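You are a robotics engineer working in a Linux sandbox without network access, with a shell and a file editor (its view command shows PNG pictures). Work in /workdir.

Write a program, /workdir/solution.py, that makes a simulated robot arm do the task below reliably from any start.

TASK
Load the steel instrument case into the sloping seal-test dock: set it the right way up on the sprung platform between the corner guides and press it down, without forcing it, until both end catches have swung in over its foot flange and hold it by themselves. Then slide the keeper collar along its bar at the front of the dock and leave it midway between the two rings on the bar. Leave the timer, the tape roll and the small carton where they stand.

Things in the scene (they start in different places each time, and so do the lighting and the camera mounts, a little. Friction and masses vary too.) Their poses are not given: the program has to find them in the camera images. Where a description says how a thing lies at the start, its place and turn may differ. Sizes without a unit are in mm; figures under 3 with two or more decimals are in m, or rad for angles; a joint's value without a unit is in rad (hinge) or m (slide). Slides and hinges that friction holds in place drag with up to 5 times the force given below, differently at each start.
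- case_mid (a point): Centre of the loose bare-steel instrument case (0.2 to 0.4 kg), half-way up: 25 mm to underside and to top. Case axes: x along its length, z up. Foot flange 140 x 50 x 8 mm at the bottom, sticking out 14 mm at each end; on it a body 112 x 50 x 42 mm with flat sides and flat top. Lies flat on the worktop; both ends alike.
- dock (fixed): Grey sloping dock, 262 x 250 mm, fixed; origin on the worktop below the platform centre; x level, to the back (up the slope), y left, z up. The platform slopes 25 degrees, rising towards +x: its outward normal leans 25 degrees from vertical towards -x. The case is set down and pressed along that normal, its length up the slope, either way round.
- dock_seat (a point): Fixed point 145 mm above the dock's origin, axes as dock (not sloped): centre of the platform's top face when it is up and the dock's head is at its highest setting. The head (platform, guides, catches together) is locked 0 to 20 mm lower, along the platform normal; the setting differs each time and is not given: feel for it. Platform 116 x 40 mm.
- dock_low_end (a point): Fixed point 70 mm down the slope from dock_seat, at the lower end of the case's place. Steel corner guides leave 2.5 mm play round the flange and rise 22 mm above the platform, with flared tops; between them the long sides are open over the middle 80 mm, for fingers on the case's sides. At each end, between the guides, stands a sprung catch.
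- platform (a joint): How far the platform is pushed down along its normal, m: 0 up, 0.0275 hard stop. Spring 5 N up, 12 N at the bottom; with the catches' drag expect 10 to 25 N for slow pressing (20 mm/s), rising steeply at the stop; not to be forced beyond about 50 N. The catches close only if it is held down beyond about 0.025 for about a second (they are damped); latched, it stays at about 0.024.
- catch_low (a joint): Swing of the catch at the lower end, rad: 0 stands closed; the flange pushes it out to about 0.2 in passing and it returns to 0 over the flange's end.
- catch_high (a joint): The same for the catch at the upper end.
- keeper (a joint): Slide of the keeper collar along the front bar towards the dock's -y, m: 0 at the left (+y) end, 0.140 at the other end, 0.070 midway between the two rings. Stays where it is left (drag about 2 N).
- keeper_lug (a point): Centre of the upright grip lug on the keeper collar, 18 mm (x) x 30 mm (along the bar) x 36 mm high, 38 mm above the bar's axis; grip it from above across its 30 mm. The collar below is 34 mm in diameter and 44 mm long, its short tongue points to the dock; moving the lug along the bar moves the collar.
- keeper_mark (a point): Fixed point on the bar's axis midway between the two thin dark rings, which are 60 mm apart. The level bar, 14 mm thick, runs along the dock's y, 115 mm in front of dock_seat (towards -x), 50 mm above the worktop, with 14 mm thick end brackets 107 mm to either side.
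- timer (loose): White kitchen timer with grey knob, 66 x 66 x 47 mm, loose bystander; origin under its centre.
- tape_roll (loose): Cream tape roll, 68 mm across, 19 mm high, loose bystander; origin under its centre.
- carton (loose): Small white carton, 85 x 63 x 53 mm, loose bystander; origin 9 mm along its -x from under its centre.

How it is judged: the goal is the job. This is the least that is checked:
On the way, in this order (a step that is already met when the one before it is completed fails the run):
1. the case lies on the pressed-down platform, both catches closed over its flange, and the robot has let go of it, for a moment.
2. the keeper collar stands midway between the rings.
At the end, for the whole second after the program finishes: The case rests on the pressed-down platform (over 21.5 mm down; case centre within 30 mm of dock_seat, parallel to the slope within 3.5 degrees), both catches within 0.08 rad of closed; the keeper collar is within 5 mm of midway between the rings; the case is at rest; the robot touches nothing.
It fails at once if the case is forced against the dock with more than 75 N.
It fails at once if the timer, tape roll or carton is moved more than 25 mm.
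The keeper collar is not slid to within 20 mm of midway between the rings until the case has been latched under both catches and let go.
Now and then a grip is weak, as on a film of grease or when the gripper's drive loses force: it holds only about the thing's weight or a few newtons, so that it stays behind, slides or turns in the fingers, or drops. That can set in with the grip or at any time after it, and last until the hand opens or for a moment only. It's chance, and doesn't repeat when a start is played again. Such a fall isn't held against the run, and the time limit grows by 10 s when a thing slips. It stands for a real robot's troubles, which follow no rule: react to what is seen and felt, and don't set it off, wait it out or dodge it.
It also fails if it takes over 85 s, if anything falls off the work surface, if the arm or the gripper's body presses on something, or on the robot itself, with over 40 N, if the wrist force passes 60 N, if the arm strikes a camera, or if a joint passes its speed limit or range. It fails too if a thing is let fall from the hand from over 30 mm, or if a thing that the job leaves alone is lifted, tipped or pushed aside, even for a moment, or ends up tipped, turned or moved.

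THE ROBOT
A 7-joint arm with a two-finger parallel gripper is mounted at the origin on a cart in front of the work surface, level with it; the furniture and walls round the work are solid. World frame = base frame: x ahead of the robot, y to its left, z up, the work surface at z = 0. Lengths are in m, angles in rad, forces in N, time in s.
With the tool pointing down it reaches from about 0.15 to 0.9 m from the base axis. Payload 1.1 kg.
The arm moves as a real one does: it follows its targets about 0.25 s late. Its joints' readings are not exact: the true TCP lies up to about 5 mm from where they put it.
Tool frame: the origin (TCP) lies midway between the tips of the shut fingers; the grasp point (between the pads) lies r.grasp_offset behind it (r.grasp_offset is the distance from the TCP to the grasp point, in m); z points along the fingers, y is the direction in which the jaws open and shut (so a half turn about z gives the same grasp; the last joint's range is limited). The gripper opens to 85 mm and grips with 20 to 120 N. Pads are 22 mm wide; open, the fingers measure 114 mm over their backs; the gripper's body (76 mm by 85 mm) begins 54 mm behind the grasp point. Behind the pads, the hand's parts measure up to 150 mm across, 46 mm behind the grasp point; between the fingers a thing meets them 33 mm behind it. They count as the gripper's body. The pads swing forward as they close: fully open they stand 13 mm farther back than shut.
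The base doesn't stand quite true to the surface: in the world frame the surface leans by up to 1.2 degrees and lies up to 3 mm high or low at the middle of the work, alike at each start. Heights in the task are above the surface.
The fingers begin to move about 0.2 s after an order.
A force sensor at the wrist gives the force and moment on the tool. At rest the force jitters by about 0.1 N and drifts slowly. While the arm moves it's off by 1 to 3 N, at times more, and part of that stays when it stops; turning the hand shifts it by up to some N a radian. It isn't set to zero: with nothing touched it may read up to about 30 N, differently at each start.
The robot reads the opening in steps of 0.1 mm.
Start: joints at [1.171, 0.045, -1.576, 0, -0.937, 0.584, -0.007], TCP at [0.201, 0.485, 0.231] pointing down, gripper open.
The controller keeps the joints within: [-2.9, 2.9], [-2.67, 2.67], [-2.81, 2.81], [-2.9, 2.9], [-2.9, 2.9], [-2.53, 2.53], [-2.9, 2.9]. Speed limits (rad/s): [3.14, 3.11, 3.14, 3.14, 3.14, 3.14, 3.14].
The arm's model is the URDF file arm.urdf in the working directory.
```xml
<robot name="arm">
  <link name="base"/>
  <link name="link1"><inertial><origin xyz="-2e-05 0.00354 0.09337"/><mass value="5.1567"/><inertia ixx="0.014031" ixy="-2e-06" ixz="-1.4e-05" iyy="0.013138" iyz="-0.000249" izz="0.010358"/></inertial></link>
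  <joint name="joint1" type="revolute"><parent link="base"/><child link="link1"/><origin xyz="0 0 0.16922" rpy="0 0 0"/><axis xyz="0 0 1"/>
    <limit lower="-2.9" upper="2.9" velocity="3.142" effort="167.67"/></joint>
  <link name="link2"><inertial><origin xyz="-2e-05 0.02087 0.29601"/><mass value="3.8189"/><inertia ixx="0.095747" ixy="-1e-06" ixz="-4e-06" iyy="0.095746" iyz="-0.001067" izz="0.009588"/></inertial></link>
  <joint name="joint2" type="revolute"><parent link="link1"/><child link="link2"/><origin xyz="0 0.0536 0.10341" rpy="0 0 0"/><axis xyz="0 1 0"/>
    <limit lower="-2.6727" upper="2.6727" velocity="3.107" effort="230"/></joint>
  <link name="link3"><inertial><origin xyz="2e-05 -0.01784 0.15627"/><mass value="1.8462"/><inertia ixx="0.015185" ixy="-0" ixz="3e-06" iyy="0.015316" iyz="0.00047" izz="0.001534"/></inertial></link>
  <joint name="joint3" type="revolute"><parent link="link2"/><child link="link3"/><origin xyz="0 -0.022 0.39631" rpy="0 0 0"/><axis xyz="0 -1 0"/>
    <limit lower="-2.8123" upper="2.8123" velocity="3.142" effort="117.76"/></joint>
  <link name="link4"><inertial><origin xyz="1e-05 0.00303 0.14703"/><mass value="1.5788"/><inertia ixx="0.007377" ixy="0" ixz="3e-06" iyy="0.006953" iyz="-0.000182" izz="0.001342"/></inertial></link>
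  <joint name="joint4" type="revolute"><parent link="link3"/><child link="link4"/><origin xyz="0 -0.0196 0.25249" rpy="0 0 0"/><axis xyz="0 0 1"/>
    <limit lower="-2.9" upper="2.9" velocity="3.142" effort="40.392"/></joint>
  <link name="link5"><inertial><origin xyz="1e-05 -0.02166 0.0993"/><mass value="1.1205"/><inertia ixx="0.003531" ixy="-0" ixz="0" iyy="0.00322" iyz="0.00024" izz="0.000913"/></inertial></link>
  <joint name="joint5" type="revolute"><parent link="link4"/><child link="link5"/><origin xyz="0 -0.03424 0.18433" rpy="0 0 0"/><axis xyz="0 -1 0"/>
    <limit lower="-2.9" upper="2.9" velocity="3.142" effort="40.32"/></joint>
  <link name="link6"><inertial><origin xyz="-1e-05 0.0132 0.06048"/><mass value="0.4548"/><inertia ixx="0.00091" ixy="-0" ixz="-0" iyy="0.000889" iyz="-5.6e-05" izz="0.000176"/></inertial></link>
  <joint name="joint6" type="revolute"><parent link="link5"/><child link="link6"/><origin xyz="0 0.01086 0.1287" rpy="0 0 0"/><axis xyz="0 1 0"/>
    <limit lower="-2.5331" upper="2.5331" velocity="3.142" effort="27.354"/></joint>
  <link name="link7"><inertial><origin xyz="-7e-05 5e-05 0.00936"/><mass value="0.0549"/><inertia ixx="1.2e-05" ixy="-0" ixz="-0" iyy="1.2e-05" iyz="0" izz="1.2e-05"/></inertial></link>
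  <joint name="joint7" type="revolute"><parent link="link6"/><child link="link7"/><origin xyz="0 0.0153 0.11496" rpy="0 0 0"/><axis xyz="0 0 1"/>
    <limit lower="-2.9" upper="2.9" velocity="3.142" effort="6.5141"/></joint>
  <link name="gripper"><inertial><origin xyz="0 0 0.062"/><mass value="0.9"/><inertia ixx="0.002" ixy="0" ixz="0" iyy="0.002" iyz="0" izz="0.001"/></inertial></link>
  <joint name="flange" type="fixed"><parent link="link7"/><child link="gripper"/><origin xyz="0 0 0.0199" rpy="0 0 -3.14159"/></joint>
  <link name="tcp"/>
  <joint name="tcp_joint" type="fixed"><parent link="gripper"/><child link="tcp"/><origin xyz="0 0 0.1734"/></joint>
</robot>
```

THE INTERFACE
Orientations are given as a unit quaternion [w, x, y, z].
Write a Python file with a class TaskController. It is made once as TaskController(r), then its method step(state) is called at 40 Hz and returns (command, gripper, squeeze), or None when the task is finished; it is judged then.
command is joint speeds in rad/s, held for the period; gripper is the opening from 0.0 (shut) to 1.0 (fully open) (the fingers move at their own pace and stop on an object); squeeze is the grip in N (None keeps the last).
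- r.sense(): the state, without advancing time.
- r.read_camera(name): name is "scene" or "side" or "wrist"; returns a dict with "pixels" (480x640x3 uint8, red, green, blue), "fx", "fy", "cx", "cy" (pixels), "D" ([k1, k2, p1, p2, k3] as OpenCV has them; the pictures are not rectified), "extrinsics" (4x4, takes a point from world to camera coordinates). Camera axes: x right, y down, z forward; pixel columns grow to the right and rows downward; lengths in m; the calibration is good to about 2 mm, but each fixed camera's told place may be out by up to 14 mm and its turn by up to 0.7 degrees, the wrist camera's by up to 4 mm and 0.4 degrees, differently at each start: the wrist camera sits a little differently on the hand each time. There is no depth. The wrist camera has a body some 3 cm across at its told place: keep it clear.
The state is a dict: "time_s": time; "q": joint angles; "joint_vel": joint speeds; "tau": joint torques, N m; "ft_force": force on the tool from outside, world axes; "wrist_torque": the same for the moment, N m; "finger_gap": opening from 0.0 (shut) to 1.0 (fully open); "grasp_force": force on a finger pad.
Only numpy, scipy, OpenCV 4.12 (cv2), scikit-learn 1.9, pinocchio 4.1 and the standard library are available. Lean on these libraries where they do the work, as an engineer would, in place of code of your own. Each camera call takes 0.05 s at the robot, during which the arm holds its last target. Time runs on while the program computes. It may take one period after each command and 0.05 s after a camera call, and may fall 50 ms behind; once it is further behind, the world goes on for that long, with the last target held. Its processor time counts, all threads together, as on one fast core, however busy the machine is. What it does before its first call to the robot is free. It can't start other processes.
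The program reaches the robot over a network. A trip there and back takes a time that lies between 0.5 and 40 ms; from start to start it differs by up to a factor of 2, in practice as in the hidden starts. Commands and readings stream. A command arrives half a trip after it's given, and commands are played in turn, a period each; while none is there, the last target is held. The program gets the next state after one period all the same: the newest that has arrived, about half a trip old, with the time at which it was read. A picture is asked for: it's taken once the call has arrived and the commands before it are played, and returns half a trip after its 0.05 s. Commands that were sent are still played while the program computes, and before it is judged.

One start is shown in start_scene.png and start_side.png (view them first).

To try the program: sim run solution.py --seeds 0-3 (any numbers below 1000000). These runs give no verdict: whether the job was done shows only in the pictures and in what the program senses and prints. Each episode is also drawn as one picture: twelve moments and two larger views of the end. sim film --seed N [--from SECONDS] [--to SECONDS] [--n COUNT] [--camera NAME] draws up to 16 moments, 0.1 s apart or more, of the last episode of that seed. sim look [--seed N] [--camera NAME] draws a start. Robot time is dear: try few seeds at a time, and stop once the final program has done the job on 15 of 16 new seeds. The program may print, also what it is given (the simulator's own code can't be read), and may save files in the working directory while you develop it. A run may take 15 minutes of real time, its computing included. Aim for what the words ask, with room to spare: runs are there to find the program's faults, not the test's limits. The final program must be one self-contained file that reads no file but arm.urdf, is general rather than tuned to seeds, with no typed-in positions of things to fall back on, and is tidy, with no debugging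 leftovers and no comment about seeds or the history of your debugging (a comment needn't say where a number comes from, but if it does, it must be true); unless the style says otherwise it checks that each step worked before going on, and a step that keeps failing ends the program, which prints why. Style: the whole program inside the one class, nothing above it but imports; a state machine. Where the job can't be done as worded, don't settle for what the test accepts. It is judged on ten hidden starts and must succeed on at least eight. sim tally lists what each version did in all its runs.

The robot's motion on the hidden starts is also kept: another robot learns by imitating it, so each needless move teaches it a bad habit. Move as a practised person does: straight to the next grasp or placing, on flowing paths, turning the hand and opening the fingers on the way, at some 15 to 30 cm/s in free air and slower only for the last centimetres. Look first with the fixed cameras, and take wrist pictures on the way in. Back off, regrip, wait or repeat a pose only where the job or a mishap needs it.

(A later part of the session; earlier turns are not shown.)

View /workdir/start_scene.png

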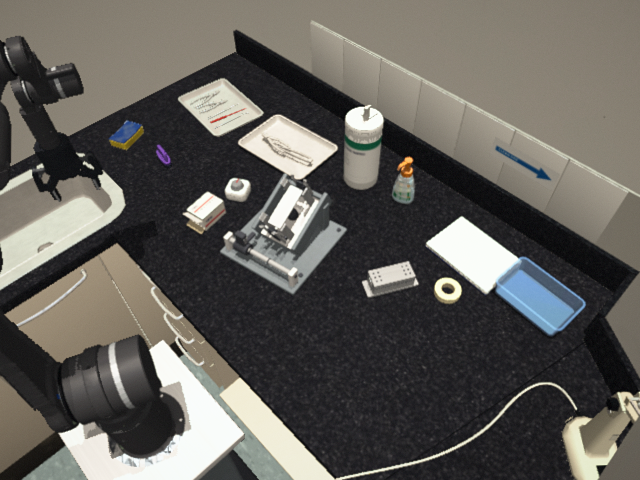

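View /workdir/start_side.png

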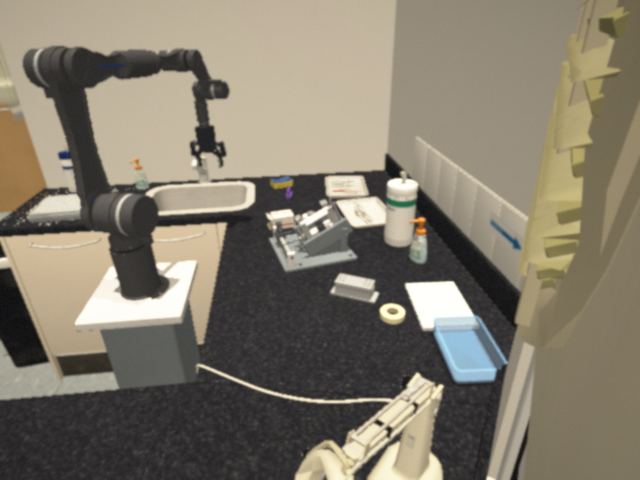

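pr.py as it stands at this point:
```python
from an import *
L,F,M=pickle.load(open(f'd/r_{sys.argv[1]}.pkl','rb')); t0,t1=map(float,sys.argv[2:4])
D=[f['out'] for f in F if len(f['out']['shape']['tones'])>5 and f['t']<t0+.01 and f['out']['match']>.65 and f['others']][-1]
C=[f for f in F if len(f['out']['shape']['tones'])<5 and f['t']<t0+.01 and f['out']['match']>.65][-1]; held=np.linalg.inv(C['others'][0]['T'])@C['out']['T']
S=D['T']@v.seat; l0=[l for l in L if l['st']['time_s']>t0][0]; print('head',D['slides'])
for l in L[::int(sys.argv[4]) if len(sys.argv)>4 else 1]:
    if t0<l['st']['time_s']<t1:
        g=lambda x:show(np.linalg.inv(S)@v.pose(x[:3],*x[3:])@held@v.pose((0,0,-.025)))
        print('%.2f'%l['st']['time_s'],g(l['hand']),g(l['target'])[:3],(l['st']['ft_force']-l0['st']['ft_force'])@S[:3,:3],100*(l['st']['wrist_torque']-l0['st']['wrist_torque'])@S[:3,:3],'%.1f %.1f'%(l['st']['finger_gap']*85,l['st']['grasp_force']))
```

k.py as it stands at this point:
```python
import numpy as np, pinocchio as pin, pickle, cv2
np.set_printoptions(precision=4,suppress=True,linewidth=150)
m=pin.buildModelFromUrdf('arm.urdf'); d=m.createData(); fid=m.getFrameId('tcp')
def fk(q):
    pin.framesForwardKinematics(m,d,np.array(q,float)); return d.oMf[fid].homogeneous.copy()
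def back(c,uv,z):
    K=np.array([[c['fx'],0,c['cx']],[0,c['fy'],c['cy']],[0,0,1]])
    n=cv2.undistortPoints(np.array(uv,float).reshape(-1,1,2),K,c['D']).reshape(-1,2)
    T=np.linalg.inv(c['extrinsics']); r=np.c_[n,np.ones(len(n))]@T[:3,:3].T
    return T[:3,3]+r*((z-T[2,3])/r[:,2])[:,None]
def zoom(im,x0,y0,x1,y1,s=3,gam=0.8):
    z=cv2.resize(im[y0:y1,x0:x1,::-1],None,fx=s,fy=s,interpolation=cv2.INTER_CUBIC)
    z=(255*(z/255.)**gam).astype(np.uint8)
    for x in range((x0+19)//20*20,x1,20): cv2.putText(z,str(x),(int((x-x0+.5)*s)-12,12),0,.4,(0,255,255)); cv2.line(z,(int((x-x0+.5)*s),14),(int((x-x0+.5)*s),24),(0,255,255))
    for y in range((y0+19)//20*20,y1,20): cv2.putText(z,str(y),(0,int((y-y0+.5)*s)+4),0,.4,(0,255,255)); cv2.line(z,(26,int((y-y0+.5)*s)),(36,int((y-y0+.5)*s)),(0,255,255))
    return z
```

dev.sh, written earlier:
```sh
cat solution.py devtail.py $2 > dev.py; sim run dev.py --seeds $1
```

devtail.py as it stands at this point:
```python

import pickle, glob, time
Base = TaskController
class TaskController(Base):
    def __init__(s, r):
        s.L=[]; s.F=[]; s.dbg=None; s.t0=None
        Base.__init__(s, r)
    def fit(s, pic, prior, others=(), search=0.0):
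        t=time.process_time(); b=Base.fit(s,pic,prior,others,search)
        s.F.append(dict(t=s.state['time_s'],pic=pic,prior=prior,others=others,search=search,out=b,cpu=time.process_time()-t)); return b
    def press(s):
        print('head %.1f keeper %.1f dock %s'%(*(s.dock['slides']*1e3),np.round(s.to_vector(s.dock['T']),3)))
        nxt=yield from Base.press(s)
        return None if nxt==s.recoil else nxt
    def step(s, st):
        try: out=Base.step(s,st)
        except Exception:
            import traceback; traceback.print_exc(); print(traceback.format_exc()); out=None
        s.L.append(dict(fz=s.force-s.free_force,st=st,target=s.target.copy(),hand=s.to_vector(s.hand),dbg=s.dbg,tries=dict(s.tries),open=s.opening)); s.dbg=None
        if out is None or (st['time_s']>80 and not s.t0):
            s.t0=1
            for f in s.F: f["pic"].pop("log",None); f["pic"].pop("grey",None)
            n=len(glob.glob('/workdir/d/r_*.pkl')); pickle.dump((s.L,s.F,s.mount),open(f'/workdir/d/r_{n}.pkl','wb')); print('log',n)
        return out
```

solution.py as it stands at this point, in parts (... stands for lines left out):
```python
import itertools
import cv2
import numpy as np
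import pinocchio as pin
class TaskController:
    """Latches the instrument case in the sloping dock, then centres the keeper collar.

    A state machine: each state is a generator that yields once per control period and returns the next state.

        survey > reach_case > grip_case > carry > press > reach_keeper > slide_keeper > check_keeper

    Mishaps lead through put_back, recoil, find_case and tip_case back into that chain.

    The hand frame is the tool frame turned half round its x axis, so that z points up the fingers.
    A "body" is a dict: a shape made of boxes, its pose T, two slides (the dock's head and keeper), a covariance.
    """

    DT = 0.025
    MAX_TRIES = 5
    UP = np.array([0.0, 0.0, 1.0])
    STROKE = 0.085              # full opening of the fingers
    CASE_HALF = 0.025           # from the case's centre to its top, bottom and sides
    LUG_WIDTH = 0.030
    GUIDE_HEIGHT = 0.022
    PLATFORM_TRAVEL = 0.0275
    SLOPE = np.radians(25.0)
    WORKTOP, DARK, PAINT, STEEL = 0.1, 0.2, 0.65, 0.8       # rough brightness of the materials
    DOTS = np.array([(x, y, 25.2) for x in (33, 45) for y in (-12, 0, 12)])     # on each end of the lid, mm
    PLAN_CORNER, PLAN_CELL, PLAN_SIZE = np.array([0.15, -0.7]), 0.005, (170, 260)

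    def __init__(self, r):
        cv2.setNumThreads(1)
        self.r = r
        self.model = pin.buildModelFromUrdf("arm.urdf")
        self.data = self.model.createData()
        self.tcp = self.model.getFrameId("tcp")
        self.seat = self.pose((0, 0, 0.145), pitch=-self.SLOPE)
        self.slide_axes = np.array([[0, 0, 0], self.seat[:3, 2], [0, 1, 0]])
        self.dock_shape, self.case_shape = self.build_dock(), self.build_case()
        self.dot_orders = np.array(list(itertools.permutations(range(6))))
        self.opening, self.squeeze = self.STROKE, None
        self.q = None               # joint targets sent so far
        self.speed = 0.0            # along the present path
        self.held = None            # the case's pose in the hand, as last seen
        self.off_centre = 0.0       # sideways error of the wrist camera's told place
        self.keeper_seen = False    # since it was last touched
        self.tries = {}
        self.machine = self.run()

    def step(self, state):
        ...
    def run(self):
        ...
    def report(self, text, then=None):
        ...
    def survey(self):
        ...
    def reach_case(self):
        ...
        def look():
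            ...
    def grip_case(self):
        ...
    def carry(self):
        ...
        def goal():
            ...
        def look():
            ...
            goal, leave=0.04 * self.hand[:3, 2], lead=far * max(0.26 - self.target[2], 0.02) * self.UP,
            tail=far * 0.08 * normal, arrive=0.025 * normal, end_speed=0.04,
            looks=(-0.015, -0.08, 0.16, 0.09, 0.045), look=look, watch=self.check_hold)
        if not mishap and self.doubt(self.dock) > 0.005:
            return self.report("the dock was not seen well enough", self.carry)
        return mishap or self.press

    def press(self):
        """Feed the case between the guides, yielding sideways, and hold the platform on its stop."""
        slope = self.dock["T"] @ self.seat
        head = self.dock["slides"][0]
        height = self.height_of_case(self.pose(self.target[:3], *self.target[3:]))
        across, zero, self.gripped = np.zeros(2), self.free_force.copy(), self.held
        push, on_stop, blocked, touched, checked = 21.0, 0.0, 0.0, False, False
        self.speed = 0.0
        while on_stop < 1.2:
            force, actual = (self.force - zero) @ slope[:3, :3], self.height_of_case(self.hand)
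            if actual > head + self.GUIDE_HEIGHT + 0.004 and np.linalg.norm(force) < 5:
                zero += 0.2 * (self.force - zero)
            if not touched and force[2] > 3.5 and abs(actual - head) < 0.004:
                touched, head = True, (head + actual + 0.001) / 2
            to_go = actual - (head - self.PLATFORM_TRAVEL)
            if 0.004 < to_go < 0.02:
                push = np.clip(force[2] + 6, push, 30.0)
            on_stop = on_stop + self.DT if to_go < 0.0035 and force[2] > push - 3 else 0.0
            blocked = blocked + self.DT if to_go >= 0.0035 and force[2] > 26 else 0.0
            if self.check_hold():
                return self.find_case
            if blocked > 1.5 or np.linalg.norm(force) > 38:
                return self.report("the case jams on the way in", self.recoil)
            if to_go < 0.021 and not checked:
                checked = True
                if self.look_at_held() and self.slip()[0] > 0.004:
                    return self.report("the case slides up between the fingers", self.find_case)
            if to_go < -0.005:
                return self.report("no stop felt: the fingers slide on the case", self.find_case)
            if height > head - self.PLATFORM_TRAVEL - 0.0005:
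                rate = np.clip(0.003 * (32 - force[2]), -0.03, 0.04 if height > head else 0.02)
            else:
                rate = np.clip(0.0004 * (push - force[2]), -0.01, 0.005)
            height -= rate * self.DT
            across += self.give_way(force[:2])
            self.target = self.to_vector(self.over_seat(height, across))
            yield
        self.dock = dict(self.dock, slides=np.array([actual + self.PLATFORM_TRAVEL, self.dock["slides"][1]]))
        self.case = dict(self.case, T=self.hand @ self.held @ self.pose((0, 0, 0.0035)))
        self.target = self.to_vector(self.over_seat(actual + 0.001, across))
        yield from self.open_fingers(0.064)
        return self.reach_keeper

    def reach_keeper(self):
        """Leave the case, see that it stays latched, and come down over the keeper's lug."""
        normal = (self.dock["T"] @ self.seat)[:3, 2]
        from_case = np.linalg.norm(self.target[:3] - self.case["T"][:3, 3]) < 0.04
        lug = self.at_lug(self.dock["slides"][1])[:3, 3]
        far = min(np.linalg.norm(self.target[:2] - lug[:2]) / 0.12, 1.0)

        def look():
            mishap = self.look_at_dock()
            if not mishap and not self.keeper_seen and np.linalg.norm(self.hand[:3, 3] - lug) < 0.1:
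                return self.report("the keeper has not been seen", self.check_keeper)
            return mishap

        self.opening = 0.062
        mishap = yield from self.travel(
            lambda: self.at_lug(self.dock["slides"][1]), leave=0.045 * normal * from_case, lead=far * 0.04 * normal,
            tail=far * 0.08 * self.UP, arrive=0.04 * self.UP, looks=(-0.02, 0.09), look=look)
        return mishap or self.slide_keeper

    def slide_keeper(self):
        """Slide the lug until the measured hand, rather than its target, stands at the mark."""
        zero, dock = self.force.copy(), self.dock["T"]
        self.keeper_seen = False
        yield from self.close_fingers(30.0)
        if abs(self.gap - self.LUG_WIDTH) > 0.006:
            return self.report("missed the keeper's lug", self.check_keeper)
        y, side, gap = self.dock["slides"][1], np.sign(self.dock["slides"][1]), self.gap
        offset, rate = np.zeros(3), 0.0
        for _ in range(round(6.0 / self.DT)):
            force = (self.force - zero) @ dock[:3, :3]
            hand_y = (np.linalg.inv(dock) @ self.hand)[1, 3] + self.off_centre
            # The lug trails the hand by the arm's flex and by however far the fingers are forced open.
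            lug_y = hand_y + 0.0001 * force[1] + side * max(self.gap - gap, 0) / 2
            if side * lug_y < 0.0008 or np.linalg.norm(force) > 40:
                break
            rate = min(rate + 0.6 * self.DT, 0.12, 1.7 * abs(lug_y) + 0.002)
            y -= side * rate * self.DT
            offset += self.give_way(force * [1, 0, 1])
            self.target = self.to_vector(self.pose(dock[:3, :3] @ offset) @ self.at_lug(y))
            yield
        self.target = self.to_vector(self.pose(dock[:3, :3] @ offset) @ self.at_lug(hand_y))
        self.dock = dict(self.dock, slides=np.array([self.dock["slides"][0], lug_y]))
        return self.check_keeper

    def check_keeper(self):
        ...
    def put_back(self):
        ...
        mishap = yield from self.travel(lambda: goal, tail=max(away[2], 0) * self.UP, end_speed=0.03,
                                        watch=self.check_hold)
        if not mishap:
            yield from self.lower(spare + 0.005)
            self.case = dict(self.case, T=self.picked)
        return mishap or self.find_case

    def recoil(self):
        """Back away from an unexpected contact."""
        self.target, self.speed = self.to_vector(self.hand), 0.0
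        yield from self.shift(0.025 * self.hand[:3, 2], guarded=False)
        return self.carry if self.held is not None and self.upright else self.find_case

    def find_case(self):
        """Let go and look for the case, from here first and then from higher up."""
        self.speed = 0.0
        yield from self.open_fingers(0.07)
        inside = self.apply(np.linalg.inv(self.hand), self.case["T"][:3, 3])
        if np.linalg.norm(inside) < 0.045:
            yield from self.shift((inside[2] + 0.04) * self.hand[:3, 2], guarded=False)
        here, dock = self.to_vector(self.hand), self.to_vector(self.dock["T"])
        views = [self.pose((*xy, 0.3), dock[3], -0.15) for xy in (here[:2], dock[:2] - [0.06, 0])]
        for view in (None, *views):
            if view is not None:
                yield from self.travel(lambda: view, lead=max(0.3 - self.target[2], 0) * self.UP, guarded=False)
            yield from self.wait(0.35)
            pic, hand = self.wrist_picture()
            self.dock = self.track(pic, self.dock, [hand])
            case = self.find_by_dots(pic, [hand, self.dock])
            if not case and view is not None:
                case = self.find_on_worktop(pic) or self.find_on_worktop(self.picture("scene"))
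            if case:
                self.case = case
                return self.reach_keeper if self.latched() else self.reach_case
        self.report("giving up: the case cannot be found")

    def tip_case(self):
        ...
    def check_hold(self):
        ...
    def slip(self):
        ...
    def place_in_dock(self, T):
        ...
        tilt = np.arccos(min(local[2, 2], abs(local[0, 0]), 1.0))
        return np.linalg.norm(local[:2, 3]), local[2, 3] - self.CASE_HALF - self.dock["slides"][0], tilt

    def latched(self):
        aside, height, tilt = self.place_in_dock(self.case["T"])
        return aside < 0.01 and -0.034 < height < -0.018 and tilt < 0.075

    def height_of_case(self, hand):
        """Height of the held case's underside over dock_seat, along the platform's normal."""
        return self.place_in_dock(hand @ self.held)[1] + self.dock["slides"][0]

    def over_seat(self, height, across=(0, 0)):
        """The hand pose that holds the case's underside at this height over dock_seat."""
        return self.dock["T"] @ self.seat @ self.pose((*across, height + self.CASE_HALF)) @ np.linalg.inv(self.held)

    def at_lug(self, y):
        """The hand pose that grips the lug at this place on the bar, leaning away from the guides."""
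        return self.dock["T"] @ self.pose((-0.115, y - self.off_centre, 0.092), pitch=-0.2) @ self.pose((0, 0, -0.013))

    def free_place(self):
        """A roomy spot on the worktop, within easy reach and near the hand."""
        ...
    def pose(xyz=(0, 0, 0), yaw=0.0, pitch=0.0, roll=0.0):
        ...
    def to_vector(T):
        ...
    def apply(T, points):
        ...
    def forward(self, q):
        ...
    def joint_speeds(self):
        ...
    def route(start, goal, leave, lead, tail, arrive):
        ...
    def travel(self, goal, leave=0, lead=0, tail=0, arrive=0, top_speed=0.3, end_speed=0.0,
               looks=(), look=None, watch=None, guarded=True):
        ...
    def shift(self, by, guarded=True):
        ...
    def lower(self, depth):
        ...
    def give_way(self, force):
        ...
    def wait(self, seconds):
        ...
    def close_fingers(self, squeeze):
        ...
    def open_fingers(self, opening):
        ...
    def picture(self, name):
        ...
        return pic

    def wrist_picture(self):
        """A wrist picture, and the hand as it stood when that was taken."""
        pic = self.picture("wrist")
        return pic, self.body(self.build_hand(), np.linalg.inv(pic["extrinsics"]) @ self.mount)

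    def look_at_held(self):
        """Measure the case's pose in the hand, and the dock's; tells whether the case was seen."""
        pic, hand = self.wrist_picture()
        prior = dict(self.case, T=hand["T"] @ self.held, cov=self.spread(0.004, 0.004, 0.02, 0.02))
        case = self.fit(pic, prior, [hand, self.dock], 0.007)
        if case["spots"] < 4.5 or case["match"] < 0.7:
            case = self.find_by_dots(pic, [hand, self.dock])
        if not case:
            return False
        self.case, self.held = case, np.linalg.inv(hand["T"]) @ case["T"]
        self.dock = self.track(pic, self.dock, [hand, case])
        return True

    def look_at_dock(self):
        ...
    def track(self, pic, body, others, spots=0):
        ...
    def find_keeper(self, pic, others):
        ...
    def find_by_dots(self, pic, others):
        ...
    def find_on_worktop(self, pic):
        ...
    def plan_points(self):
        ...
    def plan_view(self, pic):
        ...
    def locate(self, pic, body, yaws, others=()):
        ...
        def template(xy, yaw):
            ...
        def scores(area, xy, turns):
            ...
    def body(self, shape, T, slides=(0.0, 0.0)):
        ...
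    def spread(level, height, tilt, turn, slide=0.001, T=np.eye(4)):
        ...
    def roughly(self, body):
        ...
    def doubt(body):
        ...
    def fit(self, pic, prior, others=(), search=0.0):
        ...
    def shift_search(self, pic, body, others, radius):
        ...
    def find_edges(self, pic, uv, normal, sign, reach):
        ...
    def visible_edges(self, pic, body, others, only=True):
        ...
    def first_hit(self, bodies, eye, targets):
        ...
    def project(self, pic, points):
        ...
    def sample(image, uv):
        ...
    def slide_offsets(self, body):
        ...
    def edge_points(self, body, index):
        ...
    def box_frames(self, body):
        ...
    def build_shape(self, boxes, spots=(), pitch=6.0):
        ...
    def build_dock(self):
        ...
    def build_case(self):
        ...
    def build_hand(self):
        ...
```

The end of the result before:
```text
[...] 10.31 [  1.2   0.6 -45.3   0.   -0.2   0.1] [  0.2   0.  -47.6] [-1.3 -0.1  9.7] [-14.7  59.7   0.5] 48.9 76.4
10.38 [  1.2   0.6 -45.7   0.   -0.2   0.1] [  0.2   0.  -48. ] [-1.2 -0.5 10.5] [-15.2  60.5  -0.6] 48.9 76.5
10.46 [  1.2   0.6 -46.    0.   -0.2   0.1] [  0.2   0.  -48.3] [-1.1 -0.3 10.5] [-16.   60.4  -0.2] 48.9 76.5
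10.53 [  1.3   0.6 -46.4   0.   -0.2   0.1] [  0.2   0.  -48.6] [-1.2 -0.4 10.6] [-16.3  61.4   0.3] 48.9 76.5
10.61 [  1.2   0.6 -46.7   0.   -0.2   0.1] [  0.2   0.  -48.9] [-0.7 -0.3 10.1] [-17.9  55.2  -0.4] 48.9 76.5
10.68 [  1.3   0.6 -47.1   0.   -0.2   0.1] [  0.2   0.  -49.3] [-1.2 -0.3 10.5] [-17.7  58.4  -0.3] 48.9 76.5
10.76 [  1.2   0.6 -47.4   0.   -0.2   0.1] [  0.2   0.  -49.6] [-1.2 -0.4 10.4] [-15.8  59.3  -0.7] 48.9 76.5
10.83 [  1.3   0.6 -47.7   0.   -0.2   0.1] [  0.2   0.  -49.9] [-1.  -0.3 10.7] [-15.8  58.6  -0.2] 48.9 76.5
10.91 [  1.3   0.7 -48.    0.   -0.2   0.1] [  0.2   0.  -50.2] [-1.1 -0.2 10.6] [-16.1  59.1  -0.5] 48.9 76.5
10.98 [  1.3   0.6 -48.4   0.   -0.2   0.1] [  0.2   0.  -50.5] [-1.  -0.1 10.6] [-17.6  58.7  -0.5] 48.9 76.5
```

```bash
cd /workdir; python - <<'E'
s=open('solution.py').read()
def rep(a,b):
    global s
    assert a in s,a; s=s.replace(a,b)
i=s.index('    def press(self):'); j=s.index('    def reach_keeper')
s=s[:i]+'''    def press(self):
        """Feed the case between the guides, yielding sideways, and hold the platform on its stop.

        A case that comes leaning from hook_case is levelled once the platform is down.
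        """
        slope, head = self.dock["T"] @ self.seat, self.dock["slides"][0]
        height = self.height_of_case(self.pose(self.target[:3], *self.target[3:]))
        across, zero, self.gripped, self.speed = np.zeros(2), self.free_force.copy(), self.held, 0.0
        push, on_stop, touched, checked, levelling = 21.0, 0.0, False, False, False
        for _ in range(round(15.0 / self.DT)):
            force, actual = (self.force - zero) @ slope[:3, :3], self.height_of_case(self.hand)
            if actual > head + self.GUIDE_HEIGHT + 0.004 and np.linalg.norm(force) < 5:
                zero += 0.2 * (self.force - zero)
            if not touched and force[2] > 3.5 + 0.3 * np.linalg.norm(force[:2]) and abs(actual - head) < 0.008:
                touched, head = True, actual + 0.001
                self.dock = dict(self.dock, slides=np.array([head, self.dock["slides"][1]]))
            to_go = actual - (head - self.PLATFORM_TRAVEL)
            if self.check_hold():
                return self.find_case
            if to_go < 0.021 and not checked:
                checked = True
                if self.look_at_held() and self.slip()[0] > 0.004:
                    return self.report("the case slides up between the fingers", self.find_case)
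            if to_go < -0.006:
                return self.report("no stop felt: the fingers slide on the case", self.find_case)
            if touched and not self.lean and 0.008 < to_go < 0.026 and abs(force[0]) > 9 and force[2] > 17:
                self.stuck_end = -np.sign(force[0])
                return self.report("a catch does not give way", self.hook_case)
            if np.linalg.norm(force) > (32 if to_go > 0.004 and not levelling else 45):
                return self.report("the case jams on the way in", self.recoil)
            if 0.004 < to_go < 0.012:
                push = np.clip(force[2] + 5, push, 28.0)
            levelling = levelling or bool(self.lean) and to_go < 0.0015
            self.lean -= levelling * np.clip(self.lean, -0.25 * self.DT, 0.25 * self.DT)
            on_stop = on_stop + self.DT if not self.lean and to_go < 0.004 and force[2] > push - 3 else 0.0
            if on_stop > 1.2:
                break
            if height > head - self.PLATFORM_TRAVEL - 0.0005 and not (levelling or on_stop):
                rate = np.clip(0.003 * (30 - force[2]), 0.002, 0.04 if height > head else 0.02)
            else:
                rate = np.clip(0.0004 * ((16.0 if self.lean else push) - force[2]), -0.01, 0.005)
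            height -= rate * self.DT
            across += self.give_way(force[:2])
            self.target = self.to_vector(self.over_seat(height, across))
            yield
        else:
            return self.report("the platform does not reach its stop", self.recoil)
        self.dock = dict(self.dock, slides=np.array([actual + self.PLATFORM_TRAVEL, self.dock["slides"][1]]))
        self.case = dict(self.case, T=self.hand @ self.held @ self.pose((0, 0, 0.0035)))
        self.target = self.to_vector(self.over_seat(actual + 0.001, across))
        yield from self.open_fingers(0.064)
        return self.reach_keeper

'''+s[j:]
rep('''    def recoil(self):''','''    def hook_case(self):
        """Ease off and lean the case so that its flange can pass under a catch that will not swing out."""
        self.squeeze = 100.0
        start, clear = self.height_of_case(self.hand), self.dock["slides"][0] + 0.005
        for u in np.linspace(0, 1, round(1.4 / self.DT)):
            self.lean = self.stuck_end * self.HOOK_LEAN * u * u * (3 - 2 * u)
            self.target = self.to_vector(self.over_seat(start + (clear - start) * min(4 * u, 1)))
            yield
        return self.check_hold() or self.press

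    def recoil(self):''')
rep('''        self.target, self.speed = self.to_vector(self.hand), 0.0
''','''        self.target, self.speed, self.lean = self.to_vector(self.hand), 0.0, 0.0
''')
rep('''look for the case, from here first and then from higher up."""
        self.speed = 0.0''','''look for the case, from here first and then from higher up."""
        self.speed, self.lean = 0.0, 0.0''')
i=s.index('    def height_of_case'); j=s.index('    def at_lug')
s=s[:i]+'''    def footing(self):
        """Where the case bears on the platform, in the platform's axes and in its own.

        A leaning case bears on the platform's end, with its raised end straight over its place.
        """
        end = np.sign(self.lean)
        return end * 0.058, np.array([end * (0.128 / np.cos(self.lean) - 0.07), 0, -self.CASE_HALF])

    def height_of_case(self, hand):
        """Height of the held case's footing over dock_seat, along the platform's normal."""
        return self.apply(np.linalg.inv(self.dock["T"] @ self.seat) @ hand @ self.held, self.footing()[1])[2]

    def over_seat(self, height, across=(0, 0)):
        """The hand pose that holds the case's footing at this height over dock_seat."""
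        x, foot = self.footing()
        case = self.pose((x + across[0], across[1], height), pitch=self.lean) @ self.pose(-foot)
        return self.dock["T"] @ self.seat @ case @ np.linalg.inv(self.held)

'''+s[j:]
rep('''    SLOPE = np.radians(25.0)
''','''    SLOPE = np.radians(25.0)
    HOOK_LEAN = np.radians(24.0)
''')
rep('''        self.off_centre = 0.0  ''','''        self.lean = 0.0             # of the case against the platform, positive with its upper end down
        self.off_centre = 0.0  ''')
rep('through put_back, recoil, find_case and tip_case','through put_back, hook_case, recoil, find_case and tip_case')
rep('side * lug_y < 0.0008','side * lug_y < 0.002')
open('solution.py','w').write(s)
E
bash dev.sh 2-2; python pr.py 10 8 16 4; sim film --seed 2 --from 8.5 --to 15 --n 12 --camera wrist
```

```text
seed 2: ran (21.14 s)
  peaks (forces smoothed over 0.04 s; joint_speed as a share of its limit): {'wrist_N': 26.3, 'joint_speed': 0.34}
  printed:
    head -5.7 keeper 57.6 dock [ 0.602  0.052  0.003 -0.14   0.003  0.015]
      8.6 s  a catch does not give way
    head -5.2 keeper 57.6 dock [ 0.601  0.052  0.003 -0.14   0.003  0.016]
     19.8 s  done: case latched, keeper seen -0.6 mm off
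    log 10
seed 2 drawn, picture: /workdir/pics/film_15_2.png
1 run
head [-0.   0.1]
8.07 [ 0.8  0.2 -1.8 -0.  -0.1  0. ] [  0.   -0.  -10.1] [-0.1  0.2  0.2] [-0.6 -0.6 -0.4] 48.9 75.7
8.18 [ 0.4  0.  -5.1 -0.  -0.   0. ] [  0.   -0.  -12.1] [-1.  -0.2  0.6] [-0.  10.6 -1.5] 48.9 75.6
8.28 [ 0.2  0.  -7.3 -0.   0.  -0. ] [  0.   -0.  -14.1] [-3.1 -0.1  8.2] [ 5.6 55.1 -1.8] 48.9 76.3
8.38 [-0.5 -0.1 -9.1 -0.   0.1 -0. ] [ -0.   -0.  -16.1] [-5.9  0.  13.1] [ 8.7 92.1 -2.8] 48.9 76.9
8.47 [ -1.5  -0.2 -11.   -0.    0.3  -0.1] [ -0.2  -0.  -18.1] [-7.7 -0.2 16.5] [ 11.7 118.6  -2. ] 48.9 77.3
8.64 [ -3.3  -0.5 -14.3  -0.    0.5  -0.1] [ -0.2  -0.2 -12.8] [-9.9 -0.6 16. ] [ 10.  119.5  -5.3] 48.7 103.1
8.74 [ -3.3  -0.4 -15.4  -0.1   0.5  -0.1] [-0.2 -0.2 -8.4] [-11.    0.1  25.6] [ 14.4 131.1  -6.6] 48.7 104.1
8.84 [ -3.3  -0.4 -15.4  -0.1   0.5  -0.1] [-0.2 -0.2 -3.2] [-10.5   0.1  23.6] [ 16.  124.2  -6.4] 48.7 104.2
8.94 [ -3.4  -0.7 -14.8   0.1   0.6  -0.1] [-0.3 -0.2  2.4] [-5.8  1.9 10.7] [ 48.7  36.  -27.2] 48.6 102.6
9.04 [ -3.1  -1.3 -10.9   0.2   1.3  -0.2] [-0.5 -0.2  5.3] [-2.9  0.4  5.2] [19.7 17.2  2.6] 48.6 102.4
9.14 [-0.8 -1.6 -4.1  0.1  2.3 -0.2] [-0.8 -0.2  7.7] [-0.8 -0.7  3.5] [ 4.4 -2.6  0.6] 48.6 102.6
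9.24 [ 0.7 -1.2  1.4  0.   3.9 -0.1] [-1.3 -0.2 10.5] [ 0.   0.5 -0.3] [ 1.5 -9.  -2.3] 48.6 103.3
9.34 [ 0.9 -1.3  4.6 -0.   5.9 -0.1] [-2.  -0.2 13.5] [0.3 0.4 0. ] [  1.1 -11.4  -1.6] 48.6 103.3
9.44 [ 0.4 -1.5  7.3 -0.   8.2 -0.2] [-2.8 -0.2 16.5] [ 0.4  0.2 -0.4] [ -0.8 -15.6  -1.3] 48.6 103.3
9.54 [-0.  -1.6 10.  -0.1 10.7 -0.2] [-3.6 -0.2 19.6] [ 0.  -0.2 -0.9] [  1.7 -20.8  -1.3] 48.6 103.3
9.64 [-0.6 -1.6 12.9 -0.1 13.2 -0.2] [-4.5 -0.2 22.5] [ 0.5 -0.6 -0.5] [  0.7 -25.7  -1.7] 48.6 103.3
9.74 [-1.3 -1.6 15.7 -0.1 15.6 -0.2] [-5.3 -0.2 25. ] [ 0.3 -0.1 -0.8] [ -0.1 -29.9  -1.7] 48.6 103.3
9.84 [-1.9 -1.5 18.6 -0.1 17.9 -0.2] [-5.9 -0.2 27. ] [ 0.  -0.  -0.5] [  0.4 -34.2  -2. ] 48.6 103.3
9.94 [-2.6 -1.5 21.1 -0.1 19.8 -0.2] [-6.2 -0.2 28.1] [-0.1 -0.4 -0.5] [  1.1 -37.2  -2.5] 48.6 103.3
10.04 [-3.7 -1.3 23.7 -0.1 21.5 -0.1] [-6.3 -0.2 26.2] [0.  0.3 0.1] [  1.  -40.5  -1.8] 48.6 103.3
10.14 [-4.4 -0.8 25.8 -0.  22.7 -0.1] [-6.3 -0.2 22.7] [-0.   0.1 -0.3] [  0.1 -41.6  -2.1] 48.6 103.3
10.24 [-4.6 -0.5 26.  -0.  23.3 -0. ] [-6.3 -0.2 20.7] [ 0.  -0.3  0. ] [  0.3 -44.8  -3.1] 48.6 103.3
10.34 [-5.1 -0.3 24.5 -0.  23.7 -0. ] [-6.3 -0.2 18.7] [ 0.1  0.1 -0.2] [  0.9 -46.   -2.7] 48.6 103.4
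10.44 [-5.8 -0.4 22.8  0.  23.9 -0. ] [-6.3 -0.2 16.7] [ 1.1 -0.1  3.8] [ -2.1 -61.2  -2.1] 48.6 103.5
10.54 [-5.7 -0.4 21.6  0.  24.  -0. ] [-6.3 -0.2 14.7] [1.7 0.2 4. ] [  1.8 -77.6  -2. ] 48.6 103.6
10.64 [-5.7 -0.4 19.8  0.  24.  -0. ] [-6.3 -0.2 12.7] [1.9 0.1 4.3] [ -0.9 -75.3  -1.9] 48.6 103.6
10.74 [-5.7 -0.3 17.8  0.  24.  -0. ] [-6.3 -0.2 10.7] [2.4 0.3 5. ] [  0.2 -85.   -2.9] 48.6 103.7
10.91 [-5.7 -0.3 14.3 -0.  24.1 -0. ] [-6.2 -1.4  9.6] [ 1.3 -0.4  6. ] [ -6.4 -60.3  -1. ] 48.6 103.7
11.01 [-4.9 -0.2 12.8 -0.  23.9  0. ] [-6.2 -1.4  7.6] [ 1.2 -0.1  6. ] [ -2.  -58.9  -1.1] 48.6 103.8
11.11 [-2.9 -0.3 11.9 -0.1 23.6  0.1] [-6.2 -1.4  5.6] [1.2 0.4 6.5] [  2.4 -62.8  -1.8] 48.6 103.8
11.21 [-2.8 -0.4 10.4 -0.1 23.5  0.2] [-6.2 -1.4  3.6] [2.2 1.  6.7] [ 19.6 -75.1  -4.1] 48.6 104.0
11.31 [-3.  -0.4  8.4 -0.1 23.4  0.2] [-6.2 -1.4  1.6] [2.9 1.2 8.1] [ 22.3 -93.8  -2.3] 48.6 104.1
11.41 [-3.2 -0.6  6.4 -0.1 23.4  0.2] [-6.2 -1.4 -0.4] [3.  0.8 9.2] [ 13.9 -86.2  -0.6] 48.6 104.2
11.51 [-3.8 -0.9  4.7 -0.1 23.5  0.2] [-6.2 -1.4 -2.4] [ 1.9  0.4 10.5] [  3.5 -68.1   0.7] 48.6 104.3
11.61 [-4.5 -1.1  3.  -0.1 23.6  0.2] [-6.2 -1.4 -4. ] [ 0.8  0.4 11.9] [  2.  -48.7   0.1] 48.6 104.4
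11.71 [-4.3 -1.1  0.9 -0.2 23.5  0.2] [-6.2 -1.4 -4.1] [1.8 0.2 9.2] [ -5.3 -56.4  -0.7] 48.6 104.6
11.81 [-4.3 -1.1 -1.  -0.1 23.5  0.2] [-6.2 -1.4 -4.4] [2.2 0.3 9.5] [  3.8 -68.7  -0.5] 48.6 104.6
11.91 [-4.3 -1.1 -2.  -0.1 23.5  0.2] [-6.  -1.4 -5.2] [2.  0.5 9.6] [  3.7 -67.8  -1.3] 48.6 104.5
12.01 [-4.3 -1.  -2.6 -0.1 23.5  0.2] [-5.3 -1.4 -7.6] [1.9 0.2 9.9] [  0.5 -65.5   0.3] 48.6 104.5
12.11 [-4.1 -0.9 -4.6 -0.2 23.3  0.2] [-4.7 -1.4 -9.9] [ 2.7 -0.8 10.4] [-24.2 -84.2   1.7] 48.6 104.5
12.21 [-4.5 -0.8 -7.7 -0.3 22.6  0.3] [ -4.1  -1.4 -12. ] [ 3.6  0.2 18.3] [  4.6 -86.1   0.3] 48.6 105.4
12.31 [-3.4 -1.1 -9.4 -0.4 21.5  0.3] [ -3.5  -1.4 -13.9] [ 2.9  0.5 15.2] [  5.1 -76.8  -1.5] 48.6 105.6
12.41 [ -3.   -1.4 -11.2  -0.4  20.2   0.3] [ -3.   -1.4 -15.7] [ 2.4  0.5 17.4] [  0.1 -72.5  -0.1] 48.6 105.5
12.51 [ -2.5  -1.5 -13.1  -0.4  18.8   0.3] [ -2.5  -1.4 -17.4] [ 2.3 -0.3 17.4] [ -1.1 -69.2  -0.7] 48.6 105.5
12.61 [ -2.1  -1.6 -14.8  -0.4  17.4   0.3] [ -2.   -1.4 -19.1] [ 1.5 -0.3 17.8] [ -2.2 -65.6  -0.2] 48.6 105.5
12.71 [ -1.7  -1.6 -16.6  -0.4  16.    0.3] [ -1.6  -1.4 -20.6] [ 1.4 -0.2 18.7] [ -2.  -60.4  -0.1] 48.6 105.4
12.81 [ -1.4  -1.7 -18.3  -0.4  14.6   0.3] [ -1.3  -1.4 -22.1] [ 0.7  0.4 19.1] [ -1.1 -57.5   0.5] 48.6 105.4
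12.91 [ -1.2  -1.7 -19.9  -0.4  13.2   0.3] [ -1.   -1.4 -23.6] [-0.1  0.3 18.8] [  0.5 -53.   -1.2] 48.6 105.4
13.01 [ -0.9  -1.7 -21.5  -0.4  11.8   0.2] [ -0.7  -1.4 -25. ] [ 0.2  0.2 19.6] [ -1.8 -53.8  -0.5] 48.6 105.4
13.11 [ -0.1  -1.8 -23.1  -0.4  10.3   0.3] [ -0.5  -1.4 -26.4] [ 1.   0.2 17.5] [  2.3 -54.2  -0.5] 48.6 105.5
13.21 [  0.1  -1.8 -24.6  -0.4   8.9   0.2] [ -0.3  -1.4 -27.8] [ 0.4 -0.  17.4] [  1.9 -52.1   1.2] 48.6 105.5
13.31 [  0.3  -1.8 -26.1  -0.4   7.5   0.2] [ -0.1  -1.4 -29.2] [ 0.   0.9 17.8] [  7.5 -43.9   0.8] 48.6 105.5
13.41 [  0.3  -1.9 -27.7  -0.4   6.    0.2] [ -0.   -1.4 -30.6] [-0.8  0.7 16.1] [ 17.  -54.5   1.5] 48.6 105.2
13.51 [  0.1  -1.9 -29.2  -0.5   4.6   0.2] [  0.   -1.4 -32. ] [-1.2  1.1 17.5] [ 21.1 -51.1   2.8] 48.6 105.3
13.61 [  0.1  -1.8 -30.6  -0.5   3.2   0.2] [  0.   -1.4 -32.8] [-1.9  0.7 17.7] [ 28.7 -46.5   3.3] 48.6 105.4
13.71 [  0.   -1.8 -32.   -0.5   1.8   0.2] [  0.   -1.4 -32.9] [-2.1  1.1 17.1] [ 35.3 -54.9   4.3] 48.6 105.5
13.81 [  0.1  -1.8 -32.9  -0.4   0.8   0.2] [  0.   -1.4 -33. ] [-1.5  0.5 22.8] [ 25.2 -42.1  -0.6] 48.6 106.1
13.91 [  0.3  -1.8 -32.9  -0.4   0.3   0.2] [  0.   -1.4 -33. ] [-0.9  0.6 23.7] [25.8  3.8  3.1] 48.6 106.1
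14.01 [  0.4  -1.8 -32.9  -0.4   0.1   0.2] [  0.   -1.4 -32.9] [-1.1  0.4 25.6] [24.9 32.2  6.3] 48.6 106.3
14.11 [  0.5  -1.8 -33.   -0.4   0.    0.2] [  0.   -1.4 -32.7] [-0.9  0.6 26.2] [25.9 44.7  7.5] 48.6 106.4
14.21 [  0.5  -1.8 -33.   -0.4  -0.    0.2] [  0.   -1.4 -32.4] [-0.9  0.5 25.6] [25.9 46.8  9. ] 48.6 106.5
14.31 [  0.5  -1.8 -32.9  -0.4  -0.1   0.3] [  0.   -1.4 -32.3] [-0.4  0.7 24. ] [26.8 43.   8.8] 48.6 106.5
14.41 [  0.5  -1.8 -32.9  -0.4  -0.1   0.3] [  0.   -1.4 -32.2] [ 0.   0.7 22.4] [27.3 37.8  8.3] 48.6 106.4
14.51 [  0.5  -1.8 -32.9  -0.4  -0.1   0.3] [  0.   -1.4 -32.1] [ 0.3  0.8 20.9] [26.8 31.3  7.9] 48.6 106.4
14.61 [  0.5  -1.8 -32.9  -0.4  -0.1   0.3] [  0.   -1.4 -32.1] [ 0.7  0.9 19.9] [26.5 27.   8.5] 48.6 106.3
14.71 [  0.5  -1.8 -32.9  -0.4  -0.1   0.3] [  0.   -1.4 -32.2] [ 0.8  1.  19.3] [27.2 25.6  7. ] 48.6 106.2
14.81 [  0.5  -1.8 -32.9  -0.4  -0.1   0.3] [  0.   -1.4 -32.2] [ 0.8  1.  19.2] [26.7 25.7  7.1] 48.6 106.2
14.91 [  0.5  -1.8 -32.9  -0.4  -0.1   0.3] [  0.   -1.4 -32.3] [ 0.8  0.9 19.3] [27.9 25.   8.1] 48.6 106.2
15.01 [  0.5  -1.8 -32.9  -0.4  -0.1   0.3] [  0.   -1.4 -31.9] [ 0.8  1.  19.3] [26.8 25.8  7.7] 48.6 106.2
15.11 [  0.5  -1.8 -32.9  -0.4  -0.1   0.3] [  0.   -1.4 -31.9] [ 0.8  1.  19.2] [26.1 25.4  9.2] 48.6 106.2
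15.21 [  0.5  -1.8 -32.9  -0.4  -0.1   0.3] [  0.   -1.4 -31.9] [ 0.9  1.  19.2] [27.8 24.1  7.8] 48.6 106.2
15.31 [ -0.5  -2.2 -33.6  -0.4  -0.1   0.2] [  0.   -1.4 -31.5] [0.9 0.1 2.6] [  0.1 -21.2  -0.8] 59.3 0.0
15.41 [ -1.5  -2.7 -34.1  -0.4  -0.    0.1] [  0.   -1.4 -25.3] [1.3 0.  2.4] [ -0.4 -24.7  -0.2] 64.0 0.0
15.51 [ -0.8  -2.2 -33.   -0.3  -0.1   0.2] [  0.   -1.4 -12.2] [0.8 0.3 2.4] [ -1.1 -23.9  -0.3] 64.0 0.0
15.61 [  1.8  -1.  -28.5  -0.2  -0.5   0.3] [ 0.  -1.4  7.9] [ 1.7 -0.   2.3] [  1.  -28.   -1.5] 62.0 0.0
15.71 [  0.9  -1.4 -19.1  -0.2  -0.4   0.2] [-6.9  3.4 32.7] [1.5 0.3 2.1] [  0.8 -24.6  -1.9] 62.0 0.0
15.88 [-4.1 -1.5  8.   0.   0.1 -0.1] [-27.2  16.7  48.7] [ 1.3 -0.3  2.8] [ -2.8 -24.3  -1.4] 62.0 0.0
15.97 [-9.4  3.5 25.6  0.   0.9  0. ] [-49.3  30.3  54.8] [ 2.4 -0.4  2.4] [ -0.2 -28.   -1.2] 62.0 0.0
picture: /workdir/pics/part_1_2.png
```

View /workdir/pics/part_1_2.png

```bash
cd /workdir; python an.py 10 f | tail -14; python -c "
from k import *
a=[]
for n in (10,4,5,6,7,8):
    L,F,M=pickle.load(open(f'd/r_{n}.pkl','rb')); ps=[]
    for f in F:
        if not any(f['pic'] is p for p in ps): ps.append(f['pic'])
    a.append(np.vstack([zoom(ps[-3]['pixels'],240,50,410,190,2),zoom(ps[-1]['pixels'],240,140,410,350,2)]))
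cv2.imwrite('m2.png',np.hstack(a))"
```

View /workdir/m2.png

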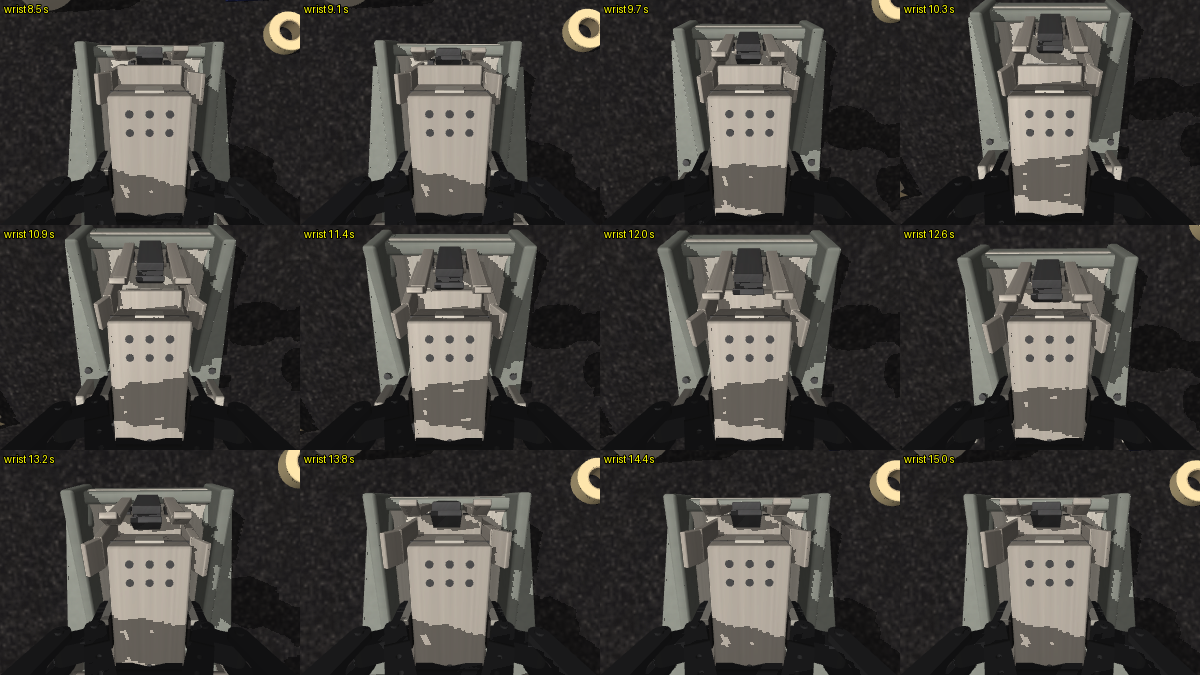

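```text
6.6 case [553.5  22.1 259.1  -8.5 -24.8   0.8]  m0.98 s6.0 cpu12 inhand [-1.3 -0.2 10.6 -0.1  0.3  0. ] indock [  4.2 -31.8 116.5  -0.1   0.1   0. ]
6.6 dock [602.1  52.1   3.9  -8.    0.1   0.8] [-5.9 57.6] m0.95 s1.8 cpu8 
6.9 case [569.4  48.6 228.7  -8.7 -25.1   1.1]  m1.00 s6.0 cpu12 inhand [-1.4 -0.1 10.4 -0.2  0.3  0.1] indock [ 4.4 -5.  86.  -0.2 -0.3  0.1]
6.9 dock [601.5  52.1   3.1  -8.    0.2   0.9] [-5.7 57.6] m1.00 s1.6 cpu8 
8.5 case [594.4  50.4 158.8  -8.4 -24.5   0.9]  m0.98 s6.0 cpu8 inhand [-1.4 -0.1 10.6 -0.2  0.3  0.2] indock [-2.1 -0.3 12.8 -0.   0.3 -0. ]
8.5 dock [601.3  52.1   3.1  -8.    0.2   0.9] [-5.2 57.6] m0.94 s0.0 cpu7 
10.8 case [589.1  50.5 186.   -7.9  -0.4   0.7]  m0.96 s6.0 cpu12 inhand [-1.5 -0.3 10.9 -0.1  0.6 -0. ] indock [ 4.7 -0.2 39.6  0.1 24.4 -0.2]
10.8 dock [600.5  50.5   4.2  -8.    0.2   0.9] [-5.  57.6] m0.96 s1.8 cpu12 
15.8 dock [600.7  52.1   3.8  -8.    0.2   0.9] [-6.3 57.6] m0.96 s0.1 cpu8 
15.8 case [603.2  47.3 144.8  -8.9 -24.5   1.3]  m1.00 s9.4 cpu8 inhand [ -0.4  -0.2 -12.6  -0.5   0.8   0.2] indock [ 0.7 -2.1 -4.6 -0.4  0.2  0.1]
16.5 dock [599.2  50.5   3.3  -8.    0.3   0.8] [-6.2 57.7] m0.94 s1.8 cpu11 
16.5 case [602.1  45.8 143.   -8.7 -24.5   1.1]  m1.00 s6.0 cpu11 inhand [ 92.4 -56.4 -40.8  -0.2 -11.6  -0.2] indock [ 0.3 -2.3 -6.  -0.3  0.2  0. ]
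19.8 dock [600.4  49.6   3.7  -8.    0.3   0.9] [-6.2  1.7] m0.74 s1.6 cpu11 
19.8 case [603.2  45.5 144.6  -8.8 -24.5   1.1]  m1.00 s6.0 cpu15 inhand [116.2  -3.5 -13.2  -0.4 -13.1   0.2] indock [ 0.7 -1.6 -4.8 -0.4  0.2 -0. ]
```

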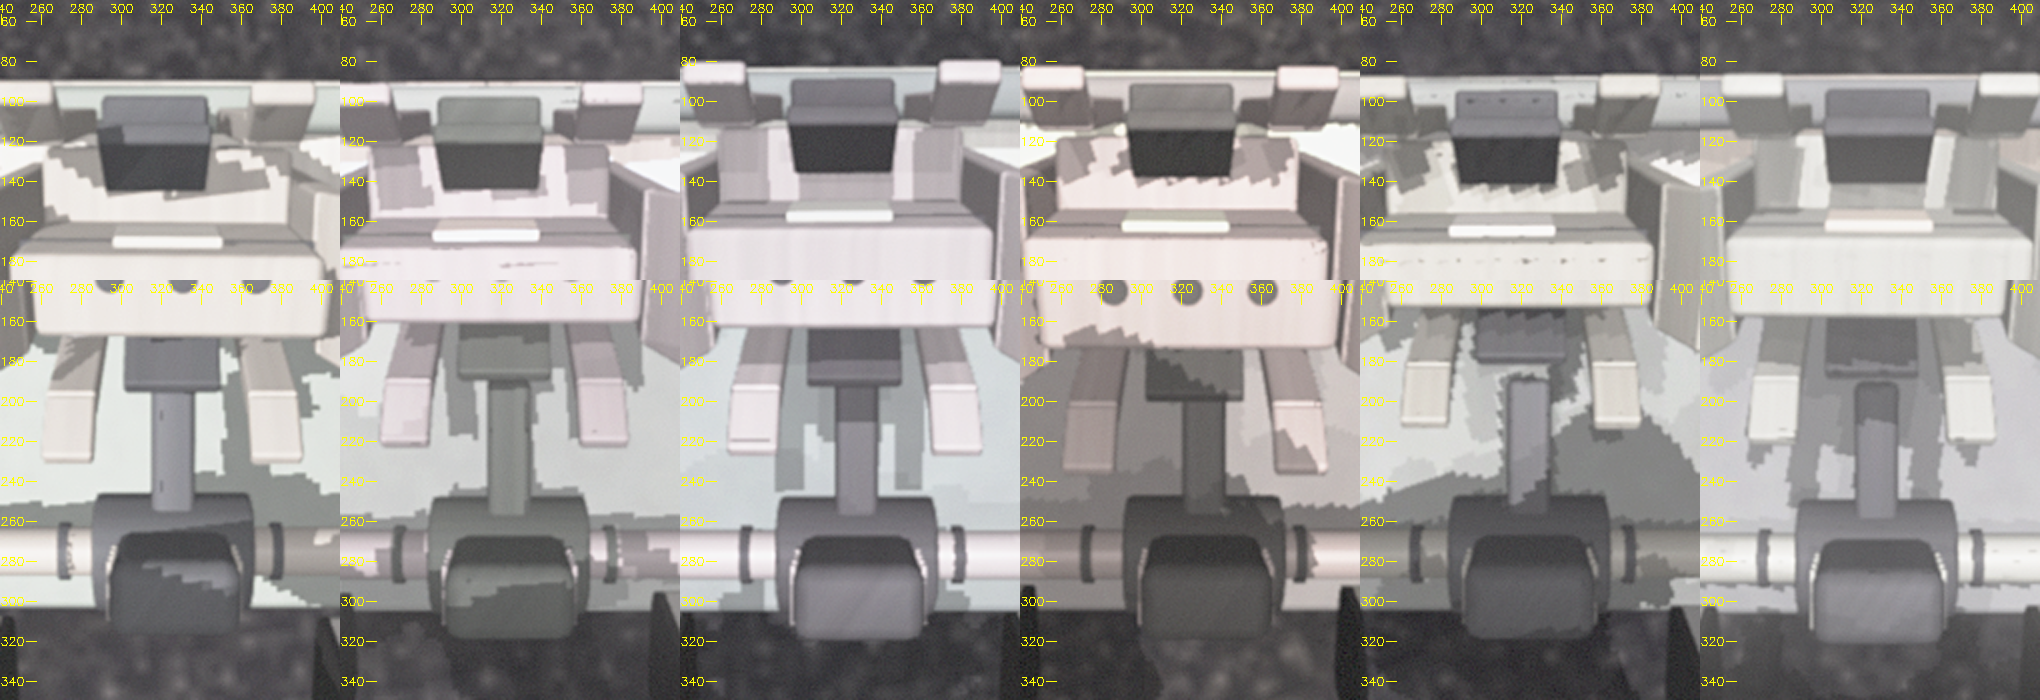

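```bash
cd /workdir; python - <<'E'
s=open('solution.py').read()
def rep(a,b):
    global s
    assert a in s,a; s=s.replace(a,b)
rep('''                checked = True
                if self.look_at_held() and self.slip()[0] > 0.004:
''','''                checked = True
                if self.look_at_held(with_dock=False) and self.slip()[0] > 0.004:
''')
rep('def look_at_held(self):','def look_at_held(self, with_dock=True):')
rep('''        self.dock = self.track(pic, self.dock, [hand, case])
''','''        if with_dock:
            self.dock = self.track(pic, self.dock, [hand, case])
''')
open('solution.py','w').write(s)
d=open('devtail.py').read()
d=d.replace("return None if nxt==s.recoil else nxt","return nxt")
d=d.replace("    def step(s, st):","""    def dump(s):
        F=[dict(f,pic={k:x for k,x in f['pic'].items() if k not in('log','grey')}) for f in s.F]
        if not hasattr(s,'n'): s.n='%d'%(time.time()*100%1e6); print('log',s.n)
        pickle.dump((s.L,F,s.mount),open(f'/workdir/d/r_{s.n}.pkl','wb'))
    def report(s,text,then=None):
        if 'contact' in text or 'jams' in text: s.dump()
        return Base.report(s,text,then)
    def step(s, st):""")
i=d.index("        if out is None or"); d=d[:i]+"        if out is None: s.dump()\n        return out\n"
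open('devtail.py','w').write(d)
E
cat > drop.tmpl <<'E'

Base2=TaskController
class TaskController(Base2):
    until=None
    def step(s,st):
        out=Base2.step(s,st)
        if out and s.until is None and (COND): s.until=st['time_s']+DUR; print('emulated drop',st['time_s'])
        if out and s.until and st['time_s']<s.until: out=(out[0],0.63,out[2])
        return out
E
sed "s/COND/s.tries.get('carry')==1 and s.hand[2,3]>0.09/; s/DUR/0.4/" drop.tmpl > e.py; bash dev.sh 10-10 e.py
```

```text
seed 10: ran (23.42 s)
  peaks (forces smoothed over 0.04 s; joint_speed as a share of its limit): {'wrist_N': 25.35, 'joint_speed': 0.56}
  printed:
    emulated drop 5.8917
      6.6 s  the case has left the fingers
    head -20.1 keeper 62.0 dock [ 0.628  0.083  0.003 -0.392  0.008  0.02 ]
     22.0 s  done: case latched, keeper seen -1.2 mm off
    log 895851
seed 10 drawn, picture: /workdir/pics/film_16_10.png
1 run
```

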